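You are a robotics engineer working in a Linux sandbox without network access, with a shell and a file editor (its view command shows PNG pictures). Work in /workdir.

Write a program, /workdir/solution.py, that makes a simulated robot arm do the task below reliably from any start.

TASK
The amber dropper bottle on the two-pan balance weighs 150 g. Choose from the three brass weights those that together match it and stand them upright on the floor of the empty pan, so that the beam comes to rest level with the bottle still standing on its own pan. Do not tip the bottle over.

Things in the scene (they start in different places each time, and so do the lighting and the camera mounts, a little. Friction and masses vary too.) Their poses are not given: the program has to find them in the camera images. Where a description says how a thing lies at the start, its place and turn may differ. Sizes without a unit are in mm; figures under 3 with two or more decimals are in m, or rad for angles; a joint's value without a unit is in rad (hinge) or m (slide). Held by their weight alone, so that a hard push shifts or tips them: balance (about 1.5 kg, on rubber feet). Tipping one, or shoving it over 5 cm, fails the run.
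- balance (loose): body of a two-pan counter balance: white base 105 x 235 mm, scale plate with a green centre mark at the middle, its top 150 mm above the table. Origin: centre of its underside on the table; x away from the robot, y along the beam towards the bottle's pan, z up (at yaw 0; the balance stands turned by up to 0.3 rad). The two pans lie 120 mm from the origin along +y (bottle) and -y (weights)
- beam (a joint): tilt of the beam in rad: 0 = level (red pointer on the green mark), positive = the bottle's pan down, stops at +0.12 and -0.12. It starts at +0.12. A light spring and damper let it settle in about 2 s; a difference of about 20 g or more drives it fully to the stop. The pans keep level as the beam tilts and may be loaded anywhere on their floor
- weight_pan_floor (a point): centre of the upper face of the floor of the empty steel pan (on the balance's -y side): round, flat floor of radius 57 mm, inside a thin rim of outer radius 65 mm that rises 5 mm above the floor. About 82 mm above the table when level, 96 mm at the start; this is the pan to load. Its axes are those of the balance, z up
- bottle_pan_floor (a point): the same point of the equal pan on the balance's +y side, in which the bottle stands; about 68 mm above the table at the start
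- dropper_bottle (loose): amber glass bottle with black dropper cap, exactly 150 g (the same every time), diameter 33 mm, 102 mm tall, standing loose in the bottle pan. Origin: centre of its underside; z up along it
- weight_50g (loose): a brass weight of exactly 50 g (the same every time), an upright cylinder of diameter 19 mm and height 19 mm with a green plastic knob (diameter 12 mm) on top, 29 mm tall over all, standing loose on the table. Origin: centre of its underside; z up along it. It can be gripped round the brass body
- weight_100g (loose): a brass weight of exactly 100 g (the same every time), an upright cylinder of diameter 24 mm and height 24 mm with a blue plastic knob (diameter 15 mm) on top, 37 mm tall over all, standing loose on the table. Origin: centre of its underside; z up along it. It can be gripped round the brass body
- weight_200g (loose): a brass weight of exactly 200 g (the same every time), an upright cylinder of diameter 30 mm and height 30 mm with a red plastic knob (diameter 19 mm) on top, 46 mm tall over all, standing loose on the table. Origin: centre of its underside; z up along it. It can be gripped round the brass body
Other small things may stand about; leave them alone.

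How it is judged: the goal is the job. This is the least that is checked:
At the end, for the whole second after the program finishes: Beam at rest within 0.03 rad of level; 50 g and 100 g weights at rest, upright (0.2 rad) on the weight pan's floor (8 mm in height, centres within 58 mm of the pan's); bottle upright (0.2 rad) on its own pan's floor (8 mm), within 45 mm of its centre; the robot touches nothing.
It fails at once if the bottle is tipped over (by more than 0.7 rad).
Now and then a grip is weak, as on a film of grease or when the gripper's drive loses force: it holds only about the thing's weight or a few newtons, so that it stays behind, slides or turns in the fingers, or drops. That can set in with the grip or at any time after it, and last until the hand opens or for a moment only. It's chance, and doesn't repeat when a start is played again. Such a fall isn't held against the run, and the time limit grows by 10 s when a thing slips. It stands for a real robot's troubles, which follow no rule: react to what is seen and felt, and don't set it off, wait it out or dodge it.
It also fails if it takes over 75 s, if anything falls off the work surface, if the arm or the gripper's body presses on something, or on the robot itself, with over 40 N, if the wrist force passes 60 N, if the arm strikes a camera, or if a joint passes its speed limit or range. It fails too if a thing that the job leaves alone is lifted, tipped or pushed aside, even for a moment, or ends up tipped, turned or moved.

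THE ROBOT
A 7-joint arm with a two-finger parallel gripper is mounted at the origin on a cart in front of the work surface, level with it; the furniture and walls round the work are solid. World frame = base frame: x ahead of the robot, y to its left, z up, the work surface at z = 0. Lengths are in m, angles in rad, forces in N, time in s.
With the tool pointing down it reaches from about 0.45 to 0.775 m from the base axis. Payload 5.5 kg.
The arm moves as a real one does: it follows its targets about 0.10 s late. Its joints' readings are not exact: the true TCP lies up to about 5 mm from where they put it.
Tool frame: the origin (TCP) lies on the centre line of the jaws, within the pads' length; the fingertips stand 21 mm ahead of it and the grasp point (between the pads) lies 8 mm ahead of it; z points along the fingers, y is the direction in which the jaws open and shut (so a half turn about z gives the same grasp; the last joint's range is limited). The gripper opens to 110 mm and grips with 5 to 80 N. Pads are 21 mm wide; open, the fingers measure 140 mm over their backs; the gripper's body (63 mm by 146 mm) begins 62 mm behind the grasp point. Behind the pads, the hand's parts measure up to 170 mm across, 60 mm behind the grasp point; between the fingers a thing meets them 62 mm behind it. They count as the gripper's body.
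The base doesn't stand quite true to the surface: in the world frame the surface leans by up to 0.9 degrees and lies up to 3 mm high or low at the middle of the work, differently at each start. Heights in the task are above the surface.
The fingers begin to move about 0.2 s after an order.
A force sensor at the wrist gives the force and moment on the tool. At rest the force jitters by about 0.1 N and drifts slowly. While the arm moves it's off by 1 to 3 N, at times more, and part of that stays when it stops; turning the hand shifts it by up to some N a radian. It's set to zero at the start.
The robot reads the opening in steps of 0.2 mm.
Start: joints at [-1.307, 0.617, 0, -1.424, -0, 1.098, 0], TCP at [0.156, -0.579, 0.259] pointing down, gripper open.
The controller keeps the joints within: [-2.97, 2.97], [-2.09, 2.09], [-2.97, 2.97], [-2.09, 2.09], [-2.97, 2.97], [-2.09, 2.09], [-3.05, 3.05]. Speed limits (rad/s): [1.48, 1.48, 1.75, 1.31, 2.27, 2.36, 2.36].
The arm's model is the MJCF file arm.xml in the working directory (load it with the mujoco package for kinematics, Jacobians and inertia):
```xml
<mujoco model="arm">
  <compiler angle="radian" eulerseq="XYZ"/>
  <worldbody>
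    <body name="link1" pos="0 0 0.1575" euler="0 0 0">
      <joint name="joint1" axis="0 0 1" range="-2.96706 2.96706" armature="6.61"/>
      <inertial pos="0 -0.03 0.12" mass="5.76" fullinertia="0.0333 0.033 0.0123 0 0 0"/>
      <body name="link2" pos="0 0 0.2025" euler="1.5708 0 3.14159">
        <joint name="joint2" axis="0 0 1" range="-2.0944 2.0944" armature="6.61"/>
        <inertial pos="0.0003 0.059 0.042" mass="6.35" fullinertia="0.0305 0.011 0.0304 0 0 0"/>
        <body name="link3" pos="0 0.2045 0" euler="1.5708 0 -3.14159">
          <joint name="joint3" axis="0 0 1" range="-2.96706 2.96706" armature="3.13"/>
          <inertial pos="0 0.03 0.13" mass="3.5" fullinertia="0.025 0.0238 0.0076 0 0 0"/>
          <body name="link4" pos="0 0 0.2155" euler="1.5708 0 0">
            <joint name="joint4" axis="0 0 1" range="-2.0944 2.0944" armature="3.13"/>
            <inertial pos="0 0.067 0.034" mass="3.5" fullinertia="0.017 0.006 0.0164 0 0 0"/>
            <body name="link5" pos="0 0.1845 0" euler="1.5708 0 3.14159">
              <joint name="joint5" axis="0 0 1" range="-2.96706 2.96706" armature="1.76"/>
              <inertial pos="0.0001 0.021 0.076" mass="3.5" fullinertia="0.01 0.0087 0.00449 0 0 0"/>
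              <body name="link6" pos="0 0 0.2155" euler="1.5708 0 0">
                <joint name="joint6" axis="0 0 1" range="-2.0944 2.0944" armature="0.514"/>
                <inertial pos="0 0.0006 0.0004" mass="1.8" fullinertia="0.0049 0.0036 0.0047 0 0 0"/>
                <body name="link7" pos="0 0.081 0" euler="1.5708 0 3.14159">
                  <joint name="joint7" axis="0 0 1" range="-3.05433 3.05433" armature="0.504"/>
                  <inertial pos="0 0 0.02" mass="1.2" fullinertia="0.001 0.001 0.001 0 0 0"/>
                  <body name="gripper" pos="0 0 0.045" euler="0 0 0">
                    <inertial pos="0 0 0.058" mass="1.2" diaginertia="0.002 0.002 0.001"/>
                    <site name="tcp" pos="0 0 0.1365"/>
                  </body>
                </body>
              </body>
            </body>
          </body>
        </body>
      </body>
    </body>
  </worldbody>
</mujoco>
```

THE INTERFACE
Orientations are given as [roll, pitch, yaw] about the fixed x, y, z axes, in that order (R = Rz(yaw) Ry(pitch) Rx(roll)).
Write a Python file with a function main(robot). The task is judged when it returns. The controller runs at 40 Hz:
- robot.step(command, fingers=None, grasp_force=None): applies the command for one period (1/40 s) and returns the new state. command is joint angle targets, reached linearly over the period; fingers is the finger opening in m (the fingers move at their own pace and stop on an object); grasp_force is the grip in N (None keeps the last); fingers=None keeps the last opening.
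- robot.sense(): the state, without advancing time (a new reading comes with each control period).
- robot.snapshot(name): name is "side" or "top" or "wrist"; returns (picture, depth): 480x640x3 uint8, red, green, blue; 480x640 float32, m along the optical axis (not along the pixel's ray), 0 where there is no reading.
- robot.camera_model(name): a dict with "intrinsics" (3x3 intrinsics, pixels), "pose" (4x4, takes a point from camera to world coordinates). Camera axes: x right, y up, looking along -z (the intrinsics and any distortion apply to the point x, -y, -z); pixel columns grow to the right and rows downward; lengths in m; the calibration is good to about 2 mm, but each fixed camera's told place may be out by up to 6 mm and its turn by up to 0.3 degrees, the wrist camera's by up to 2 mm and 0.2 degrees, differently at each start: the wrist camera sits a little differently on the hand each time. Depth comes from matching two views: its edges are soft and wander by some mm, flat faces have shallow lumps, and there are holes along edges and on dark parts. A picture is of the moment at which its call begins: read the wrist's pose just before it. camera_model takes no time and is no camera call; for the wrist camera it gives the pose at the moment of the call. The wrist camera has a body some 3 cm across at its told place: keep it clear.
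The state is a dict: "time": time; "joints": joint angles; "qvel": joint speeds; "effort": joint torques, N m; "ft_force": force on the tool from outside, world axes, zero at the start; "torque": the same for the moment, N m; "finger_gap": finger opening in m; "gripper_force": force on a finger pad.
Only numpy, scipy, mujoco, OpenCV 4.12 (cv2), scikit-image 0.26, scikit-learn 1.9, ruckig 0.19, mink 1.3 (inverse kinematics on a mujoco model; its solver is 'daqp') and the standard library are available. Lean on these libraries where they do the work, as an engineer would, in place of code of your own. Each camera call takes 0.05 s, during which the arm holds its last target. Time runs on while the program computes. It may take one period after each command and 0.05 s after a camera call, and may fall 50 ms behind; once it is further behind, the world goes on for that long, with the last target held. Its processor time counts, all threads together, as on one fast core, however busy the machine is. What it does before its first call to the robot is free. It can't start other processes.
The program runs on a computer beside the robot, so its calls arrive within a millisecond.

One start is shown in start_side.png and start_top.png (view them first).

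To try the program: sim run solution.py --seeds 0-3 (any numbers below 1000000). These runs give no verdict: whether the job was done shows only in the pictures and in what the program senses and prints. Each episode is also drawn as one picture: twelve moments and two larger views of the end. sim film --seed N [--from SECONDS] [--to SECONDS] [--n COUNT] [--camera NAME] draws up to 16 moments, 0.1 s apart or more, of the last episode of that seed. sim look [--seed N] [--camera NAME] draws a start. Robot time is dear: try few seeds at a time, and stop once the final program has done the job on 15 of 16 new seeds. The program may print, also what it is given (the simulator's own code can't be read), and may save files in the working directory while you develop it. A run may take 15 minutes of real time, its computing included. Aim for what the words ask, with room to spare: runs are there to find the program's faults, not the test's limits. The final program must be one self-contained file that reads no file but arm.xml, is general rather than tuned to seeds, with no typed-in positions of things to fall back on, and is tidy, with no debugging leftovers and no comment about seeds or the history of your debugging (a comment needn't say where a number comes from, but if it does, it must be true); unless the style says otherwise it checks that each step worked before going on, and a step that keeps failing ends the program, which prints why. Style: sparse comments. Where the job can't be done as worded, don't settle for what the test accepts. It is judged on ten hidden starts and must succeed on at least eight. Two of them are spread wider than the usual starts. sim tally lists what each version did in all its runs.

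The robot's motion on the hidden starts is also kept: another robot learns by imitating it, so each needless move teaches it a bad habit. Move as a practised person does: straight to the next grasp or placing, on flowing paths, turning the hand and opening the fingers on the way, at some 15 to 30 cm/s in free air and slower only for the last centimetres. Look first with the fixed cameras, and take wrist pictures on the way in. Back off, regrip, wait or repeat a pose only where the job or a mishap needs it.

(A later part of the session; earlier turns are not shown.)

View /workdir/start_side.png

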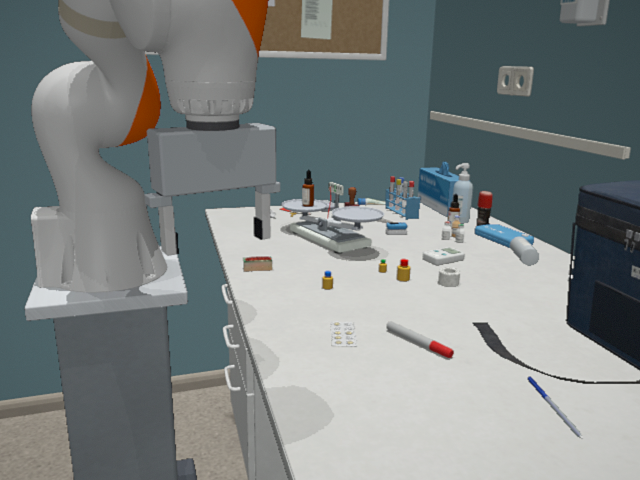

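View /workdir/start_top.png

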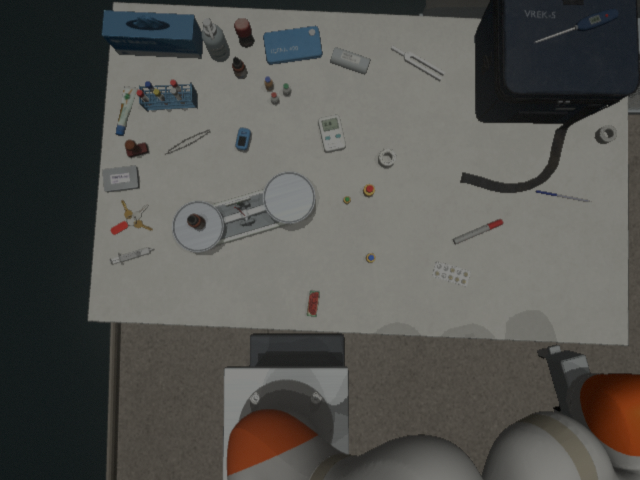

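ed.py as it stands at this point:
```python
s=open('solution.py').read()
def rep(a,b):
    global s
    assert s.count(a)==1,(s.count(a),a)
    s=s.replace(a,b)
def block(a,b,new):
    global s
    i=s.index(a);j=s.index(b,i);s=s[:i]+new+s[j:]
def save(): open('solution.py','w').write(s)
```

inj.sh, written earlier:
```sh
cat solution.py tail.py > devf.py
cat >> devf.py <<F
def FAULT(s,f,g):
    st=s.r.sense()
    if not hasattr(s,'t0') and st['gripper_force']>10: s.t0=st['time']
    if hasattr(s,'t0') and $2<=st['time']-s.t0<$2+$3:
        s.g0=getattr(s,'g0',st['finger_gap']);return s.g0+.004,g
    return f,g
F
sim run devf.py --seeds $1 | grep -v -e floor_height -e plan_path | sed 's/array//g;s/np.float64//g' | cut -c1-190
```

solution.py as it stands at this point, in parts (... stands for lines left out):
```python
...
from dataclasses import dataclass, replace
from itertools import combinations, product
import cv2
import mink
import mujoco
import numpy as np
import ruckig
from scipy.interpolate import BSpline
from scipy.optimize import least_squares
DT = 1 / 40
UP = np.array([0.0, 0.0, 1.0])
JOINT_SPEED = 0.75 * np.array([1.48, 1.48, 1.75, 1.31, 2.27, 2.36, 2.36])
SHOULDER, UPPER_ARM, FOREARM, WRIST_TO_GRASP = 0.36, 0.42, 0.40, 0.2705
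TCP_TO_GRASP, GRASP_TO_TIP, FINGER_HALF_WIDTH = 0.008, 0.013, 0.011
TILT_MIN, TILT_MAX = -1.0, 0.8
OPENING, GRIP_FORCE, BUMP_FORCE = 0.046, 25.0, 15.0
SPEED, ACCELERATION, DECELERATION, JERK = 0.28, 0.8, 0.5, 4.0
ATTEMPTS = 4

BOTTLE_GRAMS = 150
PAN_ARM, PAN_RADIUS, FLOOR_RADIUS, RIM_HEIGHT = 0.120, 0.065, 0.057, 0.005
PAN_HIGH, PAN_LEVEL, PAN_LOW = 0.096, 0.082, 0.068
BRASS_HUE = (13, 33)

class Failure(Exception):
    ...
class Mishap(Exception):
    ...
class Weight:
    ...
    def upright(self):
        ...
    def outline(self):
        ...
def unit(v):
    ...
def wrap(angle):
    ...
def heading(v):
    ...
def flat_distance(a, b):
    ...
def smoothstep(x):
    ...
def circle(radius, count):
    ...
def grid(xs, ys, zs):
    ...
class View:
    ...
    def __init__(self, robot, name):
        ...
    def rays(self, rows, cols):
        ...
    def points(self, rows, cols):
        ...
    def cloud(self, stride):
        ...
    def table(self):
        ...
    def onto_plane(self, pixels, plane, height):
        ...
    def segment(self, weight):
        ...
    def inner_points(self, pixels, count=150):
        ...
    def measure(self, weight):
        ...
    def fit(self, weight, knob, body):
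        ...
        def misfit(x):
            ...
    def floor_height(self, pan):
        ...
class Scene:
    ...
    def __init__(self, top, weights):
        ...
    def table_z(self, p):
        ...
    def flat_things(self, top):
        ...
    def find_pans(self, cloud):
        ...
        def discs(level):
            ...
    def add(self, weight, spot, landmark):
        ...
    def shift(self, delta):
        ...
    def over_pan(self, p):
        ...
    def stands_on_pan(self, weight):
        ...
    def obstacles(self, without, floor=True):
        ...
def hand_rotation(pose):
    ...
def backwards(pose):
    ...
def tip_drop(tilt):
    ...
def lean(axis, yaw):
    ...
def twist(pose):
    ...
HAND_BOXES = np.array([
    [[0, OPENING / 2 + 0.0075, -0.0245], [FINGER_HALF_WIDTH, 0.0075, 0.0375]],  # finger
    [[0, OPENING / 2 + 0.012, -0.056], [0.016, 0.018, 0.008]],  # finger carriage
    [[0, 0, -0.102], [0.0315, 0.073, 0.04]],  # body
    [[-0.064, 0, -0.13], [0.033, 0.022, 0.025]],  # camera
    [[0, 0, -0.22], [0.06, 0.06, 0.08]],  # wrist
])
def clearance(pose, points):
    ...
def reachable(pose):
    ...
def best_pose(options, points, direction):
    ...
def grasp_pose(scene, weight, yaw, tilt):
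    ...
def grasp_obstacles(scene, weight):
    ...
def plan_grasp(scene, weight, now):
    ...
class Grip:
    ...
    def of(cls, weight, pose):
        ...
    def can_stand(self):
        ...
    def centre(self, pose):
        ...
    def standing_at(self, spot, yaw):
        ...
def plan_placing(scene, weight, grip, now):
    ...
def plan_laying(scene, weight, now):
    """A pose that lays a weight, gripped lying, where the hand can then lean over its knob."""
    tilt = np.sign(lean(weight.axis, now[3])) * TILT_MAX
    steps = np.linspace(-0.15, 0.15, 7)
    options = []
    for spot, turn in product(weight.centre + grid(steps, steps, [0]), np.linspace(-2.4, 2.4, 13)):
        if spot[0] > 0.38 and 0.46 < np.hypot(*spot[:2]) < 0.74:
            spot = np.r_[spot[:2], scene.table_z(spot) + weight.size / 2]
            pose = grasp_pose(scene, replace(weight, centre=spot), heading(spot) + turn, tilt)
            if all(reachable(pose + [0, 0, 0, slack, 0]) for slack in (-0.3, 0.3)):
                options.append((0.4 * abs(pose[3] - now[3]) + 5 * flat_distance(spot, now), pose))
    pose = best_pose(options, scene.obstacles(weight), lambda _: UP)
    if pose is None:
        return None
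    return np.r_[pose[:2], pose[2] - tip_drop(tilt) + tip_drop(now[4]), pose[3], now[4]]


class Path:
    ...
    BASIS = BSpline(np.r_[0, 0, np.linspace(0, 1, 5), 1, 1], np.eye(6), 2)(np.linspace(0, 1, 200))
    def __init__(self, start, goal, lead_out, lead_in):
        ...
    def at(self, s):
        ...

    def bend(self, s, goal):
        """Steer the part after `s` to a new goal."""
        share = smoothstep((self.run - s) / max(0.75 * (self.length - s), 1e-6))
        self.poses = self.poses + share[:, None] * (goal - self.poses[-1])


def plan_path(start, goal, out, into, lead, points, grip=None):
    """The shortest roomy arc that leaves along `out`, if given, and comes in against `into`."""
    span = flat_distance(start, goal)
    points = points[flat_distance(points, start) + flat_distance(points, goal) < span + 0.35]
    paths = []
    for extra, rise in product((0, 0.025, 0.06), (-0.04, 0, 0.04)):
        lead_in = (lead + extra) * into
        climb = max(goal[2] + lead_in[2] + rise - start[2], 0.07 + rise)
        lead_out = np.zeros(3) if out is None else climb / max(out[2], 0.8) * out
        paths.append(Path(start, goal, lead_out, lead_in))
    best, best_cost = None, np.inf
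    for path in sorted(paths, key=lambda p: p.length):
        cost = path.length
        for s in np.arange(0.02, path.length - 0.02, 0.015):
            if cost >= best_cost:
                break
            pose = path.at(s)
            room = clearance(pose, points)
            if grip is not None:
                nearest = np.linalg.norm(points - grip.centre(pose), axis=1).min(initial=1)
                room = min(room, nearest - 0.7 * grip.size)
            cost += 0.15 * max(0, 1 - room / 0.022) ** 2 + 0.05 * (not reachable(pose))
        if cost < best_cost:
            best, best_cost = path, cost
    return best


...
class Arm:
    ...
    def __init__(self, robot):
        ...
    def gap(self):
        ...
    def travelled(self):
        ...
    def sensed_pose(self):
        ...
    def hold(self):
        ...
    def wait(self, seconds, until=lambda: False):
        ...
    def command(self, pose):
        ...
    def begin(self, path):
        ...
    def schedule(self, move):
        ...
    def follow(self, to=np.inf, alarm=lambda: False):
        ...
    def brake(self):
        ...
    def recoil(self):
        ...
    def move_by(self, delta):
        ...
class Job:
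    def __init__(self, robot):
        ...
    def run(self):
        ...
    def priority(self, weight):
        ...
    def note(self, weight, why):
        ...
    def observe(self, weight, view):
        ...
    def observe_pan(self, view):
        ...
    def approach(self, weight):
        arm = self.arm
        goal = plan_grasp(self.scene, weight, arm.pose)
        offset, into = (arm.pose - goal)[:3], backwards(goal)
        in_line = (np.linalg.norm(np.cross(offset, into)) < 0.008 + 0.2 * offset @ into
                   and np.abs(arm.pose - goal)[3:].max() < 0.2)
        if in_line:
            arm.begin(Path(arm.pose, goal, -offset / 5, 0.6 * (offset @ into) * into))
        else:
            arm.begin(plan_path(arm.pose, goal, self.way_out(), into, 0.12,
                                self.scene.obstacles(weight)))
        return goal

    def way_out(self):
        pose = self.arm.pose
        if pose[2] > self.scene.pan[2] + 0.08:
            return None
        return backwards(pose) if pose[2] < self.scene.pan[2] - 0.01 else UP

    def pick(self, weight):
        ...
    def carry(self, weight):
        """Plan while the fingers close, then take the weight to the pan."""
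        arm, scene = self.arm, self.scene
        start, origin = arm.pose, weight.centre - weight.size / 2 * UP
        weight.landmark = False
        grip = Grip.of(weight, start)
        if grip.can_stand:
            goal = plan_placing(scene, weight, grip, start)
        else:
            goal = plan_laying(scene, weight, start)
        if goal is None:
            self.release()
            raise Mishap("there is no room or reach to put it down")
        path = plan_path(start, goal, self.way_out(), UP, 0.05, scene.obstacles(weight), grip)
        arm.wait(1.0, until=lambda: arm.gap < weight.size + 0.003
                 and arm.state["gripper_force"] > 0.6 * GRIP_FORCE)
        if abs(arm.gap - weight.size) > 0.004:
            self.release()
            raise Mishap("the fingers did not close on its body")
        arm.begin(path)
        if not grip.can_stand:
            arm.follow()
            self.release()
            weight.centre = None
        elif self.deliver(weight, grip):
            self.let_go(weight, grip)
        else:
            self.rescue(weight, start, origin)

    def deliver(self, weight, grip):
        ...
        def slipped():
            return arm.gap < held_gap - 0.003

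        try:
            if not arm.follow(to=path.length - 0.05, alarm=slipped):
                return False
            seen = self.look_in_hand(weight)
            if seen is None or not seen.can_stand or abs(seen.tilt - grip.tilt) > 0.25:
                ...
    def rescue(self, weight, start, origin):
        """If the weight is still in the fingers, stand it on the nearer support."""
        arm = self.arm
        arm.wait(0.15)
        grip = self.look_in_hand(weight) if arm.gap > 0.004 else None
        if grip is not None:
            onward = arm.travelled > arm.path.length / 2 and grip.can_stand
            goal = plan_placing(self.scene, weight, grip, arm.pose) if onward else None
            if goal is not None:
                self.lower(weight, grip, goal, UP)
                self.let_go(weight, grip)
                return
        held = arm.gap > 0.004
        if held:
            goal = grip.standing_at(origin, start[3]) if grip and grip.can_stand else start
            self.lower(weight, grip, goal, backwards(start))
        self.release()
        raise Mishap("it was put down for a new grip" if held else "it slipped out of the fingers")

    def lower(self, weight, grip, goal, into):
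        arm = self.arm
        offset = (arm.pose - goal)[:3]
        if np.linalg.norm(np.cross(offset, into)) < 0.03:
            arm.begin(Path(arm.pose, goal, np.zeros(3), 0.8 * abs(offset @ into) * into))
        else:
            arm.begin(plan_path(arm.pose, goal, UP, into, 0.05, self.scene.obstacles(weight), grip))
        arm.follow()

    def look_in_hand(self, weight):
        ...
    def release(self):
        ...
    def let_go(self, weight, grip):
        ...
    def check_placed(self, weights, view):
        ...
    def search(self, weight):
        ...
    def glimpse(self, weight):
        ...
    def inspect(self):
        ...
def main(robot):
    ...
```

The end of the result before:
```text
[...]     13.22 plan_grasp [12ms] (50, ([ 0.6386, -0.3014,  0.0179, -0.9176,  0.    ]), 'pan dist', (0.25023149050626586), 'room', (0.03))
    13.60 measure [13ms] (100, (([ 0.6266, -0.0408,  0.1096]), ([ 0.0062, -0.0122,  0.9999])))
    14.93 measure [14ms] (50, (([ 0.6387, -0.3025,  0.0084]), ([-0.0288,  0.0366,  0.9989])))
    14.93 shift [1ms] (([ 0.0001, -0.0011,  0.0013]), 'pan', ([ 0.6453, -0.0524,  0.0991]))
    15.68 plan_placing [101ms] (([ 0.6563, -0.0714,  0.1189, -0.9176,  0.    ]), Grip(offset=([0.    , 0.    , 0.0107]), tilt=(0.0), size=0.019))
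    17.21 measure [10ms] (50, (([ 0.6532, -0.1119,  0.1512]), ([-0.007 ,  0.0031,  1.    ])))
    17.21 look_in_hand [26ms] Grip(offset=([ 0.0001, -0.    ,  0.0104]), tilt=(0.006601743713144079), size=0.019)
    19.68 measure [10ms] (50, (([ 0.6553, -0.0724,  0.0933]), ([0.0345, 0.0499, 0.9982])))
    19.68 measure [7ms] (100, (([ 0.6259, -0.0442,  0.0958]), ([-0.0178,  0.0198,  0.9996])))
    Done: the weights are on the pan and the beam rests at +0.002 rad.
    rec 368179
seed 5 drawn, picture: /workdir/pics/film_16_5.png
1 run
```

```bash
cd /workdir; python an.py 371652 7.9 8.8
```

View /workdir/pics/an.png

View /workdir/pics/film_16_5.png

```text
7.925 [ 0.506 -0.169  0.079] 0.094 0.0 0.0233 25.0 [0.236 0.054 0.637]
7.95 [ 0.507 -0.169  0.077] 0.095 0.0 0.0233 25.0 [0.13  0.375 0.31 ]
7.975 [ 0.508 -0.169  0.075] 0.097 0.0 0.0233 25.0 [-0.187  0.53  -0.627]
8.0 [ 0.509 -0.169  0.072] 0.099 0.0 0.0233 25.0 [-0.215 -0.009 -0.403]
8.025 [ 0.509 -0.168  0.07 ] 0.101 0.0 0.0233 25.0 [-0.584  0.204  0.011]
8.05 [ 0.51  -0.168  0.067] 0.104 0.0 0.0233 25.0 [-0.041 -0.301 -0.524]
8.075 [ 0.51  -0.168  0.065] 0.107 0.0 0.0233 25.0 [ 0.097 -0.178 -0.32 ]
8.1 [ 0.511 -0.168  0.062] 0.112 0.0 0.0233 25.0 [-0.217  0.008 -0.447]
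8.125 [ 0.511 -0.168  0.059] 0.117 0.0 0.0233 25.0 [-0.312 -0.375  0.039]
8.15 [ 0.511 -0.168  0.056] 0.126 0.0 0.0233 25.0 [-0.471 -0.054 -0.238]
8.175 [ 0.512 -0.168  0.053] 0.129 0.0 0.0233 25.0 [-0.48  -0.332 -0.992]
8.2 [ 0.512 -0.168  0.049] 0.131 0.0 0.0233 25.0 [-1.132 -0.237 -1.43 ]
8.225 [ 0.512 -0.168  0.046] 0.129 0.0 0.0233 25.0 [-0.817  0.066 -1.657]
8.25 [ 0.512 -0.168  0.043] 0.122 0.0 0.0233 25.0 [-0.803  0.282 -2.047]
8.275 [ 0.512 -0.168  0.04 ] 0.114 0.0 0.0233 25.0 [-1.112  0.347 -1.886]
8.3 [ 0.512 -0.168  0.038] 0.103 0.0 0.0233 25.0 [-0.922  0.018 -1.399]
8.325 [ 0.512 -0.168  0.035] 0.09 0.0 0.0233 25.0 [-0.356 -0.364 -2.14 ]
8.35 [ 0.512 -0.168  0.033] 0.081 0.0 0.0233 25.0 [-0.152 -0.224 -2.197]
8.375 [ 0.512 -0.168  0.032] 0.068 0.0 0.0233 25.0 [-0.589 -0.409 -2.315]
8.4 [ 0.512 -0.168  0.03 ] 0.056 0.0 0.0233 25.0 [-0.668 -0.728 -1.969]
8.425 [ 0.512 -0.168  0.029] 0.043 0.0 0.0233 25.0 [-0.438 -0.639 -2.083]
8.45 [ 0.512 -0.168  0.028] 0.032 0.0 0.0233 25.0 [-0.597 -0.251 -2.161]
8.475 [ 0.512 -0.168  0.028] 0.023 0.0 0.0233 25.0 [-0.582 -0.32  -1.741]
8.5 [ 0.512 -0.168  0.027] 0.015 0.046 0.0233 25.0 [-0.684  0.023  0.343]
8.525 [ 0.512 -0.168  0.027] 0.006 0.046 0.0233 25.0 [-2.754  1.921 13.337]
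8.55 [ 0.512 -0.168  0.027] 0.001 0.046 0.0233 25.0 [-3.801  2.156 14.614]
8.575 [ 0.512 -0.168  0.027] 0.001 0.046 0.0233 25.0 [-4.064  2.363 14.989]
8.6 [ 0.512 -0.168  0.027] 0.0 0.046 0.0233 25.0 [-4.346  2.599 15.13 ]
8.625 [ 0.512 -0.168  0.027] 0.0 0.046 0.0233 25.0 [-4.372  2.722 15.061]
8.65 [ 0.512 -0.168  0.027] 0.0 0.046 0.0233 25.0 [-4.47   2.476 15.269]
8.675 [ 0.512 -0.168  0.027] 0.0 0.046 0.0233 25.0 [-4.426  2.609 14.885]
8.7 [ 0.512 -0.168  0.027] 0.004 0.046 0.0264 0.0 [-1.662  0.101 -0.604]
8.725 [ 0.512 -0.168  0.027] 0.004 0.046 0.0326 0.0 [-0.647 -0.087 -0.292]
8.75 [ 0.512 -0.168  0.027] 0.003 0.046 0.0381 0.0 [-0.545 -0.158 -0.317]
```

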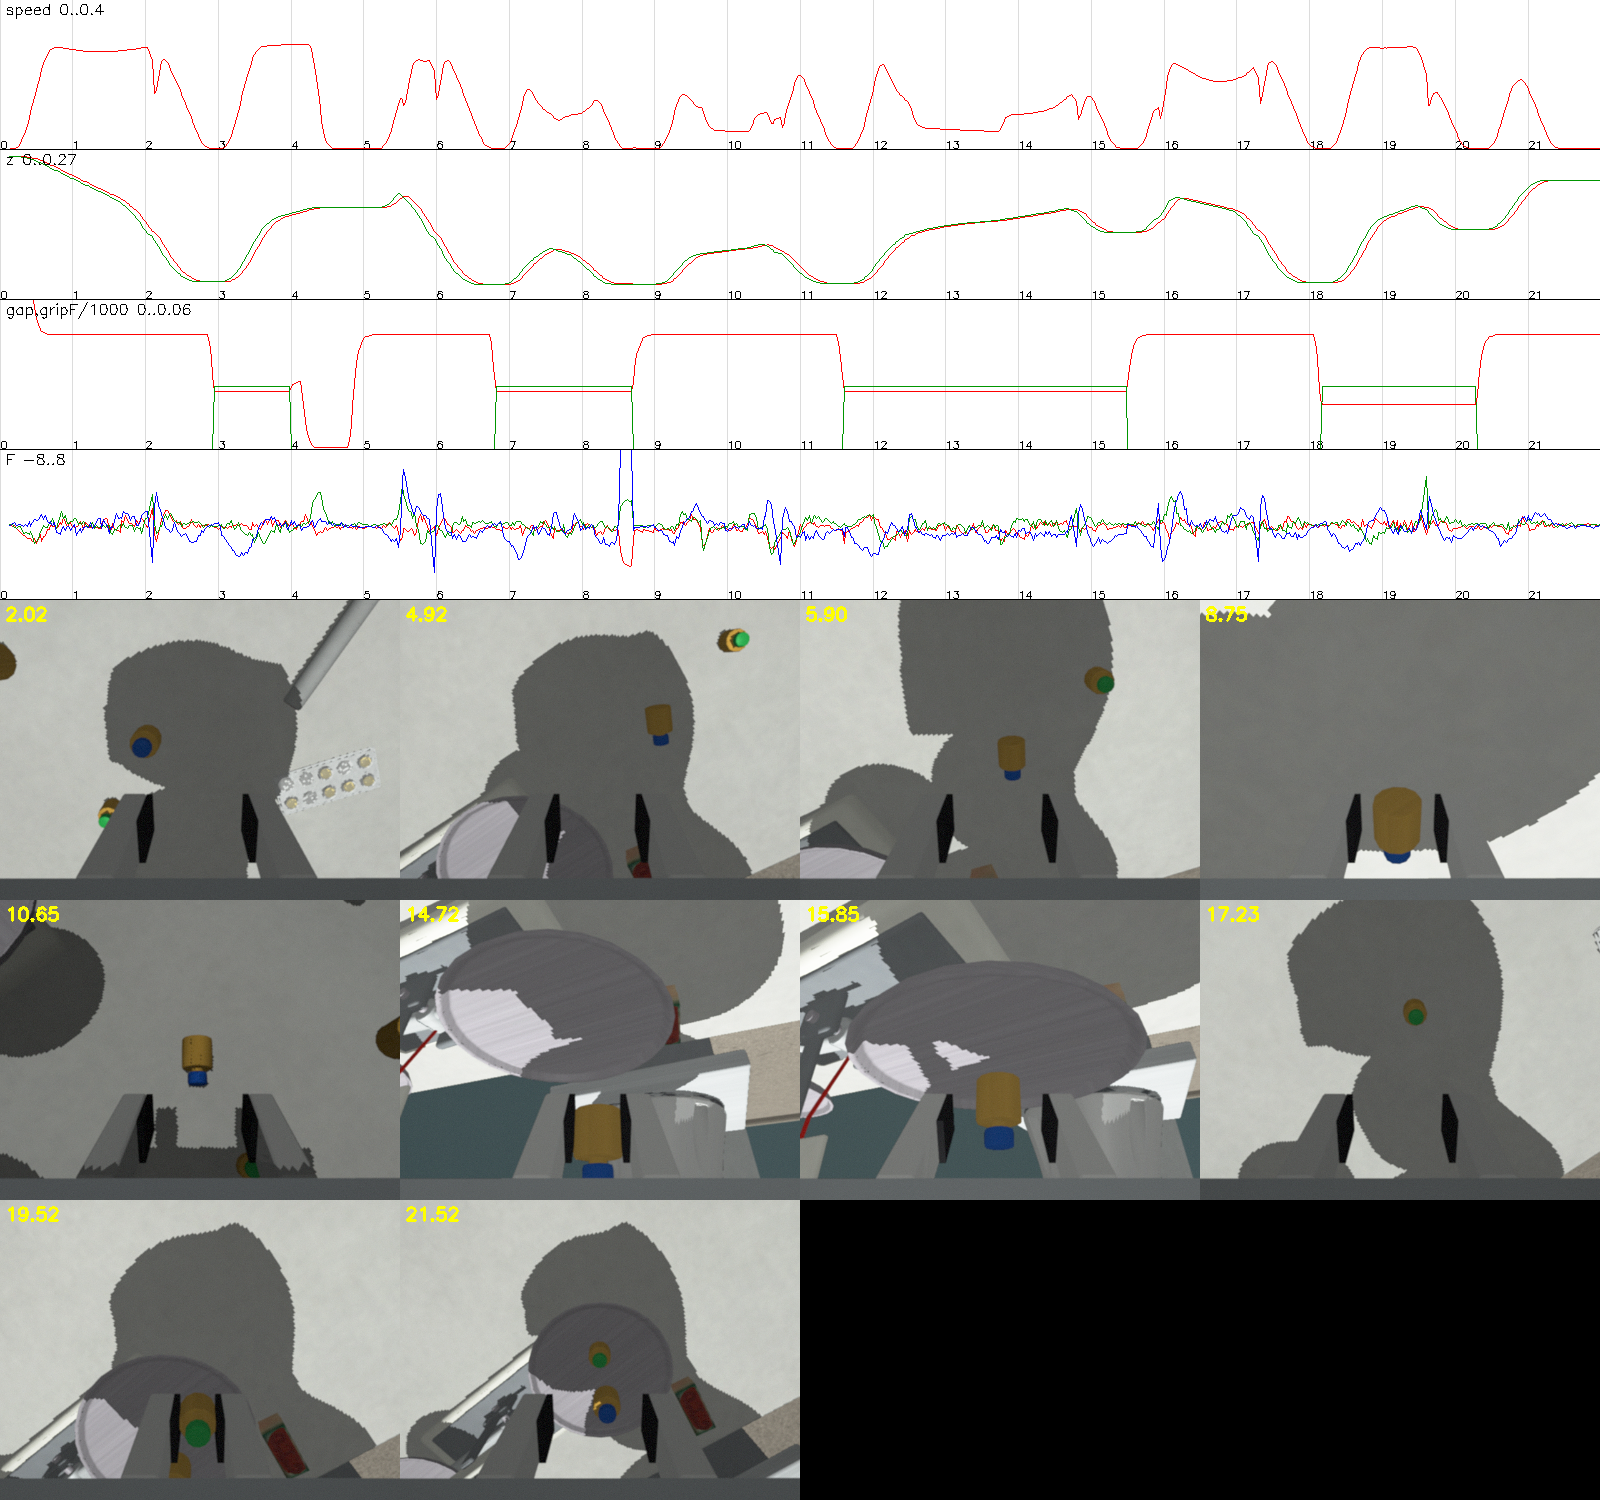

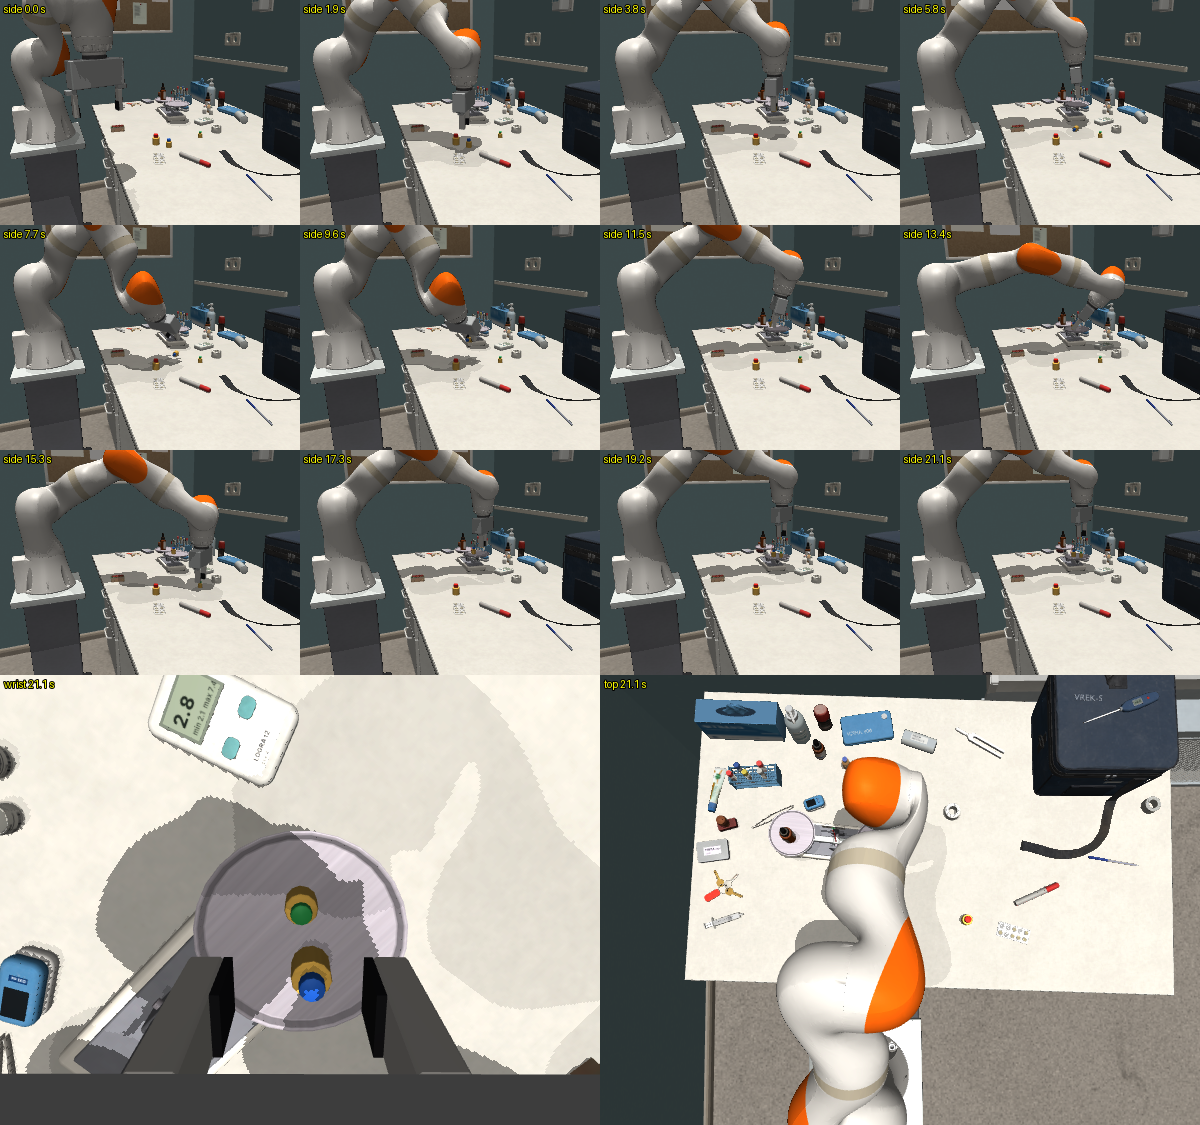

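```bash
cd /workdir; python - <<'E'
from ed import *
rep("def plan_path(start, goal, out, into","def plan_path(start, goal, ways_out, into")
rep("leaves along `out`, if given, and comes in against `into`.","leaves by one of `ways_out` and comes in against `into`.")
rep("for extra, rise in product((0, 0.025, 0.06), (-0.04, 0, 0.04)):","for out, extra, rise in product(ways_out, (0, 0.025, 0.06), (-0.04, 0, 0.04)):")
rep("""        lead_out = np.zeros(3) if out is None else climb / max(out[2], 0.8) * out
        paths.append(Path(start, goal, lead_out, lead_in))
""","""        paths.append(Path(start, goal, climb / max(out[2], 0.8) * out, lead_in))
""")
block("    def way_out","    def pick",'''    def ways_out(self):
        """Directions in which the hand may leave; in free air it may also head straight off."""
        above_pan = self.arm.pose[2] - self.scene.pan[2]
        if above_pan < -0.01:
            return [backwards(self.arm.pose)]
        return [UP] if above_pan < 0.04 else [np.zeros(3), UP]

''')
import ed
ed.s=ed.s.replace("self.way_out()","self.ways_out()")
rep("""            arm.begin(plan_path(arm.pose, goal, UP, into, 0.05, self.scene.obstacles(weight), grip))
""","""            arm.begin(plan_path(arm.pose, goal, self.ways_out(), into, 0.05,
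                                self.scene.obstacles(weight), grip))
""")
rep("""            arm.begin(plan_path(arm.pose, goal, self.ways_out(), UP, 0, self.scene.obstacles(weight)))
""","""            arm.begin(plan_path(arm.pose, goal, self.ways_out(), UP, 0,
                                self.scene.obstacles(weight)))
""")
rep("ATTEMPTS = 4","TABLE_GAP = 0.0015  # left under a weight that is put down on the unyielding table\nATTEMPTS = 4")
rep("    return np.r_[pose[:2], pose[2] - tip_drop(tilt) + tip_drop(now[4]), pose[3], now[4]]","    return np.r_[pose[:2], pose[2] - tip_drop(tilt) + tip_drop(now[4]) + TABLE_GAP, pose[3], now[4]]")
rep("self.lower(weight, grip, goal, backwards(start))","self.lower(weight, grip, goal + [0, 0, TABLE_GAP, 0, 0], backwards(start))")
rep("""            seen = self.look_in_hand(weight)
            if seen is None or not seen.can_stand or abs(seen.tilt - grip.tilt) > 0.25:""","""            seen = self.look_in_hand(weight) or grip
            if abs(seen.tilt - grip.tilt) > 0.25:""")
save()
E
bash inj.sh 17 0.0 0.15; bash inj.sh 7 1.3 0.12;  bash inj.sh 30 0.7 0.12
```

```text
seed 17: ran (37.16 s, 0.13 s of it while the program computed)
  peaks (forces smoothed over 0.04 s; joint_speed as a share of its limit): {'wrist_N': 5.21, 'joint_speed': 0.71}
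  printed:
    0.10 plan_grasp [16ms] (50, ([ 0.3791, -0.2971,  0.0181, -0.6647,  0.    ]), 'pan dist', (0.21366600042531209), 'room', (0.03))
    1.80 measure [9ms] (50, (([ 0.3846, -0.3036,  0.0113]), ([-0.0173,  0.0549,  0.9983])))
    1.80 shift [1ms] (([ 0.0055, -0.0064,  0.0039]), 'pan', ([ 0.4906, -0.118 ,  0.1004]))
    2.50 plan_placing [53ms] (([ 0.4715, -0.107 ,  0.1201, -0.6647,  0.    ]), Grip(offset=([0.    , 0.    , 0.0107]), tilt=(0.0), size=0.019))
    50 g weight: it slipped out of the fingers
    3.88 measure [9ms] (50, (([ 0.3853, -0.3039,  0.0117]), ([-0.0094,  0.031 ,  0.9995])))
    4.03 measure [16ms] (50, (([ 0.3853, -0.304 ,  0.0117]), ([0.0024, 0.05  , 0.9987])))
    4.03 plan_grasp [15ms] (50, ([ 0.3853, -0.304 ,  0.0224, -0.6844,  0.    ]), 'pan dist', (0.21371470126838843), 'room', (0.03))
    4.08 measure [16ms] (50, (([ 0.3851, -0.3042,  0.0117]), ([-0.034 , -0.0138,  0.9993])))
    4.92 plan_placing [79ms] (([ 0.4796, -0.099 ,  0.1201, -0.9462,  0.    ]), Grip(offset=([0.    , 0.    , 0.0107]), tilt=(0.0), size=0.019))
    6.55 measure [8ms] (50, (([ 0.4645, -0.1334,  0.1523]), ([0.0009, 0.0125, 0.9999])))
    6.55 look_in_hand [23ms] Grip(offset=([-0.0002,  0.    ,  0.0107]), tilt=(0.009262900081313117), size=0.019)
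    7.33 plan_grasp [16ms] (100, ([ 0.6051, -0.2755,  0.0248, -0.8209,  0.    ]), 'pan dist', (0.1947376768806205), 'room', (0.01741094258756784))
    7.70 measure [13ms] (50, (([ 0.4799, -0.0989,  0.1111]), ([-0.0087,  0.0126,  0.9999])))
    8.50 measure [10ms] (100, (([ 0.6057, -0.2764,  0.0157]), ([-0.0383,  0.034 ,  0.9987])))
    8.50 shift [0ms] (([ 0.0006, -0.0009,  0.001 ]), 'pan', ([ 0.4912, -0.1189,  0.1026]))
    9.20 plan_placing [85ms] (([ 0.4802, -0.0998,  0.1242, -1.0827,  0.    ]), Grip(offset=([0.    , 0.    , 0.0101]), tilt=(0.0), size=0.024))
    10.75 measure [9ms] (100, (([ 0.5028, -0.1306,  0.1551]), ([0.0008, 0.0176, 0.9998])))
    10.75 look_in_hand [23ms] Grip(offset=([-0.0008,  0.    ,  0.012 ]), tilt=(0.014989712738471023), size=0.024)
    13.18 measure [12ms] (50, (([ 0.4775, -0.0975,  0.0968]), ([0.0301, 0.0446, 0.9986])))
    13.18 measure [8ms] (100, (([ 0.513 , -0.1482,  0.0985]), ([ 0.5898, -0.8075, -0.0033])))
    100 g weight: it does not stand on the pan's floor
    13.18 plan_grasp [5ms] (100, ([ 0.513 , -0.1482,  0.1064, -0.9399,  0.8   ]), 'pan dist', (0.03657298860130717), 'room', (0.002959288884505763))
    14.78 measure [10ms] (100, (([ 0.5125, -0.1471,  0.0973]), ([ 0.5794, -0.8147, -0.0234])))
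    15.00 plan_grasp [5ms] (100, ([ 0.5125, -0.1471,  0.1052, -0.9526,  0.8   ]), 'pan dist', (0.03538479591647862), 'room', (0.0031806800854139706))
    15.85 plan_placing [52ms] (([ 0.4809, -0.1078,  0.104 ,  1.6654, -0.7708]), Grip(offset=([-0.0057,  0.    ,  0.0055]), tilt=(-0.7707963267948965), size=0.024))
    19.50 measure [10ms] (100, (([ 0.4813, -0.0986,  0.1639]), ([-0.0008,  0.0677,  0.9977])))
    19.50 look_in_hand [23ms] Grip(offset=([-0.0075,  0.    ,  0.0071]), tilt=(-0.7937425318317721), size=0.024)
    21.93 measure [14ms] (50, (([ 0.4746, -0.0899,  0.0988]), ([-0.06  ,  0.0115,  0.9981])))
    21.93 measure [11ms] (100, (([ 0.4891, -0.1171,  0.1011]), ([ 0.4689, -0.8833, -0.0045])))
    100 g weight: it does not stand on the pan's floor
    21.93 plan_grasp [5ms] (100, ([ 0.4891, -0.1171,  0.109 ,  2.0588, -0.8   ]), 'pan dist', (0.0027049234058022444), 'room', (0.010455686297777001))
    22.62 measure [10ms] (100, (([ 0.4883, -0.1174,  0.1009]), ([ 0.4651, -0.8852,  0.0033])))
    23.32 plan_placing [49ms] (([ 0.4839, -0.1069,  0.1075, -1.087 ,  0.7708]), Grip(offset=([0.0057, 0.    , 0.0055]), tilt=(0.7707963267948965), size=0.024))
    27.12 measure [11ms] (100, (([ 0.4797, -0.1004,  0.1564]), ([-0.0394,  0.0398,  0.9984])))
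    27.12 look_in_hand [25ms] Grip(offset=([0.0067, 0.    , 0.0043]), tilt=(0.7545688929746042), size=0.024)
    29.55 measure [13ms] (50, (([ 0.4823, -0.1044,  0.1031]), ([-0.446 ,  0.8037,  0.3939])))
    29.55 measure [11ms] (100, (([ 0.4917, -0.1189,  0.0973]), ([ 0.5521, -0.8333, -0.0286])))
    50 g weight: it does not stand on the pan's floor
    100 g weight: it does not stand on the pan's floor
    29.55 plan_grasp [4ms] (100, ([ 0.4917, -0.1189,  0.1052, -0.9856,  0.6   ]), 'pan dist', (0.0005014238272958238), 'room', (0.009005960736430105))
    30.10 measure [11ms] (100, (([ 0.4911, -0.1191,  0.0971]), ([ 0.5687, -0.8224, -0.0142])))
    30.80 plan_placing [62ms] (([ 0.4829, -0.1073,  0.1029,  1.914 , -0.9708]), Grip(offset=([-0.0045,  0.    ,  0.0066]), tilt=(-0.9707963267948965), size=0.024))
    34.65 measure [14ms] (100, (([ 0.4805, -0.1004,  0.1636]), ([-0.0143,  0.0519,  0.9985])))
    34.65 look_in_hand [32ms] Grip(offset=([-0.0049,  0.    ,  0.006 ]), tilt=(-0.9864502697756561), size=0.024)
    35.40 plan_grasp [11ms] (50, ([ 0.4823, -0.1044,  0.1096,  2.0774,  0.    ]), 'pan dist', (0.017030997283292378), 'room', (0.009195784048906393))
    35.77 measure [14ms] (100, (([0.5097, 0.1318, 0.1342]), ([-0.1305, -0.4349, -0.891 ])))
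    100 g weight: it does not stand on the pan's floor
    Stopped: the 100 g weight failed 4 times; last, it does not stand on the pan's floor.
    rec 383837
seed 17 drawn, picture: /workdir/pics/film_17_17.png
1 run
seed 7: ran (10.32 s)
  peaks (forces smoothed over 0.04 s; joint_speed as a share of its limit): {'wrist_N': 4.79, 'joint_speed': 0.68}
  printed:
    0.10 plan_grasp [15ms] (50, ([ 0.3482, -0.3709,  0.0168, -0.817 ,  0.    ]), 'pan dist', (0.3675178185757575), 'room', (0.025713474763367154))
    1.52 measure [20ms] (50, (([ 0.3442, -0.3712,  0.0097]), ([ 0.0035, -0.0098,  0.9999])))
    1.52 shift [1ms] (([-0.0039, -0.0003,  0.0037]), 'pan', ([ 0.5988, -0.1062,  0.1027]))
    2.23 plan_placing [51ms] (([ 0.5878, -0.0871,  0.1224, -1.0788,  0.    ]), Grip(offset=([0.    , 0.    , 0.0107]), tilt=(0.0), size=0.019))
    50 g weight: it slipped out of the fingers
    4.90 measure [8ms] (50, None)
    6.38 measure [8ms] (50, None)
    8.35 measure [9ms] (50, (([ 0.6854, -0.1303,  0.0159]), ([-0.1235, -0.9923, -0.0115])))
    8.53 measure [11ms] (50, (([ 0.6859, -0.1304,  0.0158]), ([-0.1493, -0.9888,  0.0026])))
    50 g weight: there is no room or reach to grip it
    8.60 measure [10ms] (50, (([ 0.6858, -0.1302,  0.0159]), ([-0.1298, -0.9915,  0.0016])))
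    8.78 measure [11ms] (50, (([ 0.6857, -0.1309,  0.0158]), ([-0.1398, -0.9901,  0.011 ])))
    50 g weight: there is no room or reach to grip it
    8.85 measure [12ms] (50, (([ 0.6856, -0.1312,  0.0159]), ([-0.1449, -0.9894,  0.0075])))
    9.03 measure [14ms] (50, (([ 0.6853, -0.131 ,  0.0158]), ([-0.1378, -0.9904,  0.0079])))
    50 g weight: there is no room or reach to grip it
    Stopped: the 50 g weight failed 4 times; last, there is no room or reach to grip it.
    rec 382733
seed 7 drawn, picture: /workdir/pics/film_18_7.png
1 run
seed 30: ran (22.93 s, 0.06 s of it while the program computed)
  peaks (forces smoothed over 0.04 s; joint_speed as a share of its limit): {'wrist_N': 5.04, 'joint_speed': 0.69}
  printed:
    0.16 plan_grasp [22ms] (50, ([ 0.5192, -0.2116,  0.0163, -0.7361,  0.    ]), 'pan dist', (0.26936751381231633), 'room', (0.02021483127927339))
    2.36 measure [16ms] (50, (([ 0.5221, -0.2103,  0.0113]), ([0.1158, 0.1867, 0.9756])))
    2.36 shift [1ms] (([0.003 , 0.0013, 0.0056]), 'pan', ([0.6037, 0.0464, 0.0964]))
    3.06 plan_placing [84ms] (([ 0.5927,  0.0655,  0.1161, -0.9979,  0.    ]), Grip(offset=([0.    , 0.    , 0.0107]), tilt=(0.0), size=0.019))
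    50 g weight: it slipped out of the fingers
    5.11 measure [17ms] (50, (([ 0.5727, -0.0636,  0.0108]), ([ 0.5066,  0.8618, -0.0247])))
    5.26 measure [10ms] (50, (([ 0.5727, -0.0639,  0.0106]), ([ 0.492 ,  0.8705, -0.012 ])))
    5.26 plan_grasp [4ms] (50, ([ 0.5727, -0.0639,  0.0182, -2.0852,  0.1   ]), 'pan dist', (0.11462613317216848), 'room', (0.022890907314070653))
    6.23 measure [10ms] (50, (([ 0.5721, -0.0633,  0.0105]), ([ 0.4709,  0.8821, -0.0143])))
    8.86 measure [15ms] (50, (([ 0.5728, -0.2128,  0.0119]), ([ 0.7131,  0.701 , -0.0053])))
    9.01 measure [10ms] (50, (([ 0.5728, -0.2129,  0.012 ]), ([ 0.7167,  0.6973, -0.0056])))
    9.01 plan_grasp [4ms] (50, ([ 0.5728, -0.2129,  0.0218, -2.3699, -1.    ]), 'pan dist', (0.261190418223472), 'room', (0.028010020625278662))
    10.73 measure [8ms] (50, (([ 0.5727, -0.2138,  0.015 ]), ([0.7046, 0.7096, 0.0023])))
    11.43 plan_placing [38ms] (([ 0.6098,  0.057 ,  0.1142, -2.0908,  0.5708]), Grip(offset=([0.0082, 0.    , 0.0053]), tilt=(0.5707963267948966), size=0.019))
    14.13 measure [8ms] (50, (([0.6237, 0.0431, 0.1579]), ([0.0405, 0.052 , 0.9978])))
    14.13 look_in_hand [21ms] Grip(offset=([0.0087, 0.    , 0.0045]), tilt=(0.5577303882480945), size=0.019)
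    14.91 plan_grasp [10ms] (100, ([ 0.5149, -0.1543,  0.0233, -2.3007,  0.    ]), 'pan dist', (0.21951900634694171), 'room', (0.03))
    15.28 measure [16ms] (50, (([0.6144, 0.0654, 0.1071]), ([-0.0084,  0.0053,  1.    ])))
    16.33 measure [9ms] (100, (([ 0.5171, -0.1561,  0.0131]), ([0.0079, 0.039 , 0.9992])))
    16.33 shift [1ms] (([ 0.0022, -0.0017, -0.0001]), 'pan', ([0.6059, 0.0447, 0.0977]))
    17.03 plan_placing [78ms] (([ 0.6169,  0.0637,  0.1193, -2.0389,  0.    ]), Grip(offset=([0.    , 0.    , 0.0101]), tilt=(0.0), size=0.024))
    18.76 measure [9ms] (100, (([0.6043, 0.0344, 0.1586]), ([0.0008, 0.0048, 1.    ])))
    18.76 look_in_hand [21ms] Grip(offset=([0.0002, 0.    , 0.0101]), tilt=(0.004833254043781108), size=0.024)
    21.18 measure [17ms] (50, (([0.6133, 0.0689, 0.1012]), ([-0.7521, -0.5139,  0.4126])))
    21.18 measure [9ms] (100, (([0.6233, 0.0762, 0.0952]), ([1.    , 0.0069, 0.0054])))
    50 g weight: it does not stand on the pan's floor
    100 g weight: it does not stand on the pan's floor
    100 g weight: there is no room or reach to grip it
    21.26 measure [20ms] (100, (([0.624 , 0.0764, 0.0952]), ([0.9998, 0.0176, 0.0012])))
    21.41 measure [10ms] (100, (([0.6233, 0.0763, 0.0952]), ([1.    , 0.003 , 0.0027])))
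    100 g weight: there is no room or reach to grip it
    21.48 measure [11ms] (100, (([0.6237, 0.0764, 0.0953]), ([ 0.9999, -0.0096,  0.0082])))
    21.63 measure [12ms] (100, (([0.6239, 0.0765, 0.0952]), ([ 0.9999, -0.011 ,  0.0101])))
    100 g weight: there is no room or reach to grip it
    Stopped: the 100 g weight failed 4 times; last, there is no room or reach to grip it.
    rec 342493
seed 30 drawn, picture: /workdir/pics/film_19_30.png
1 run
```

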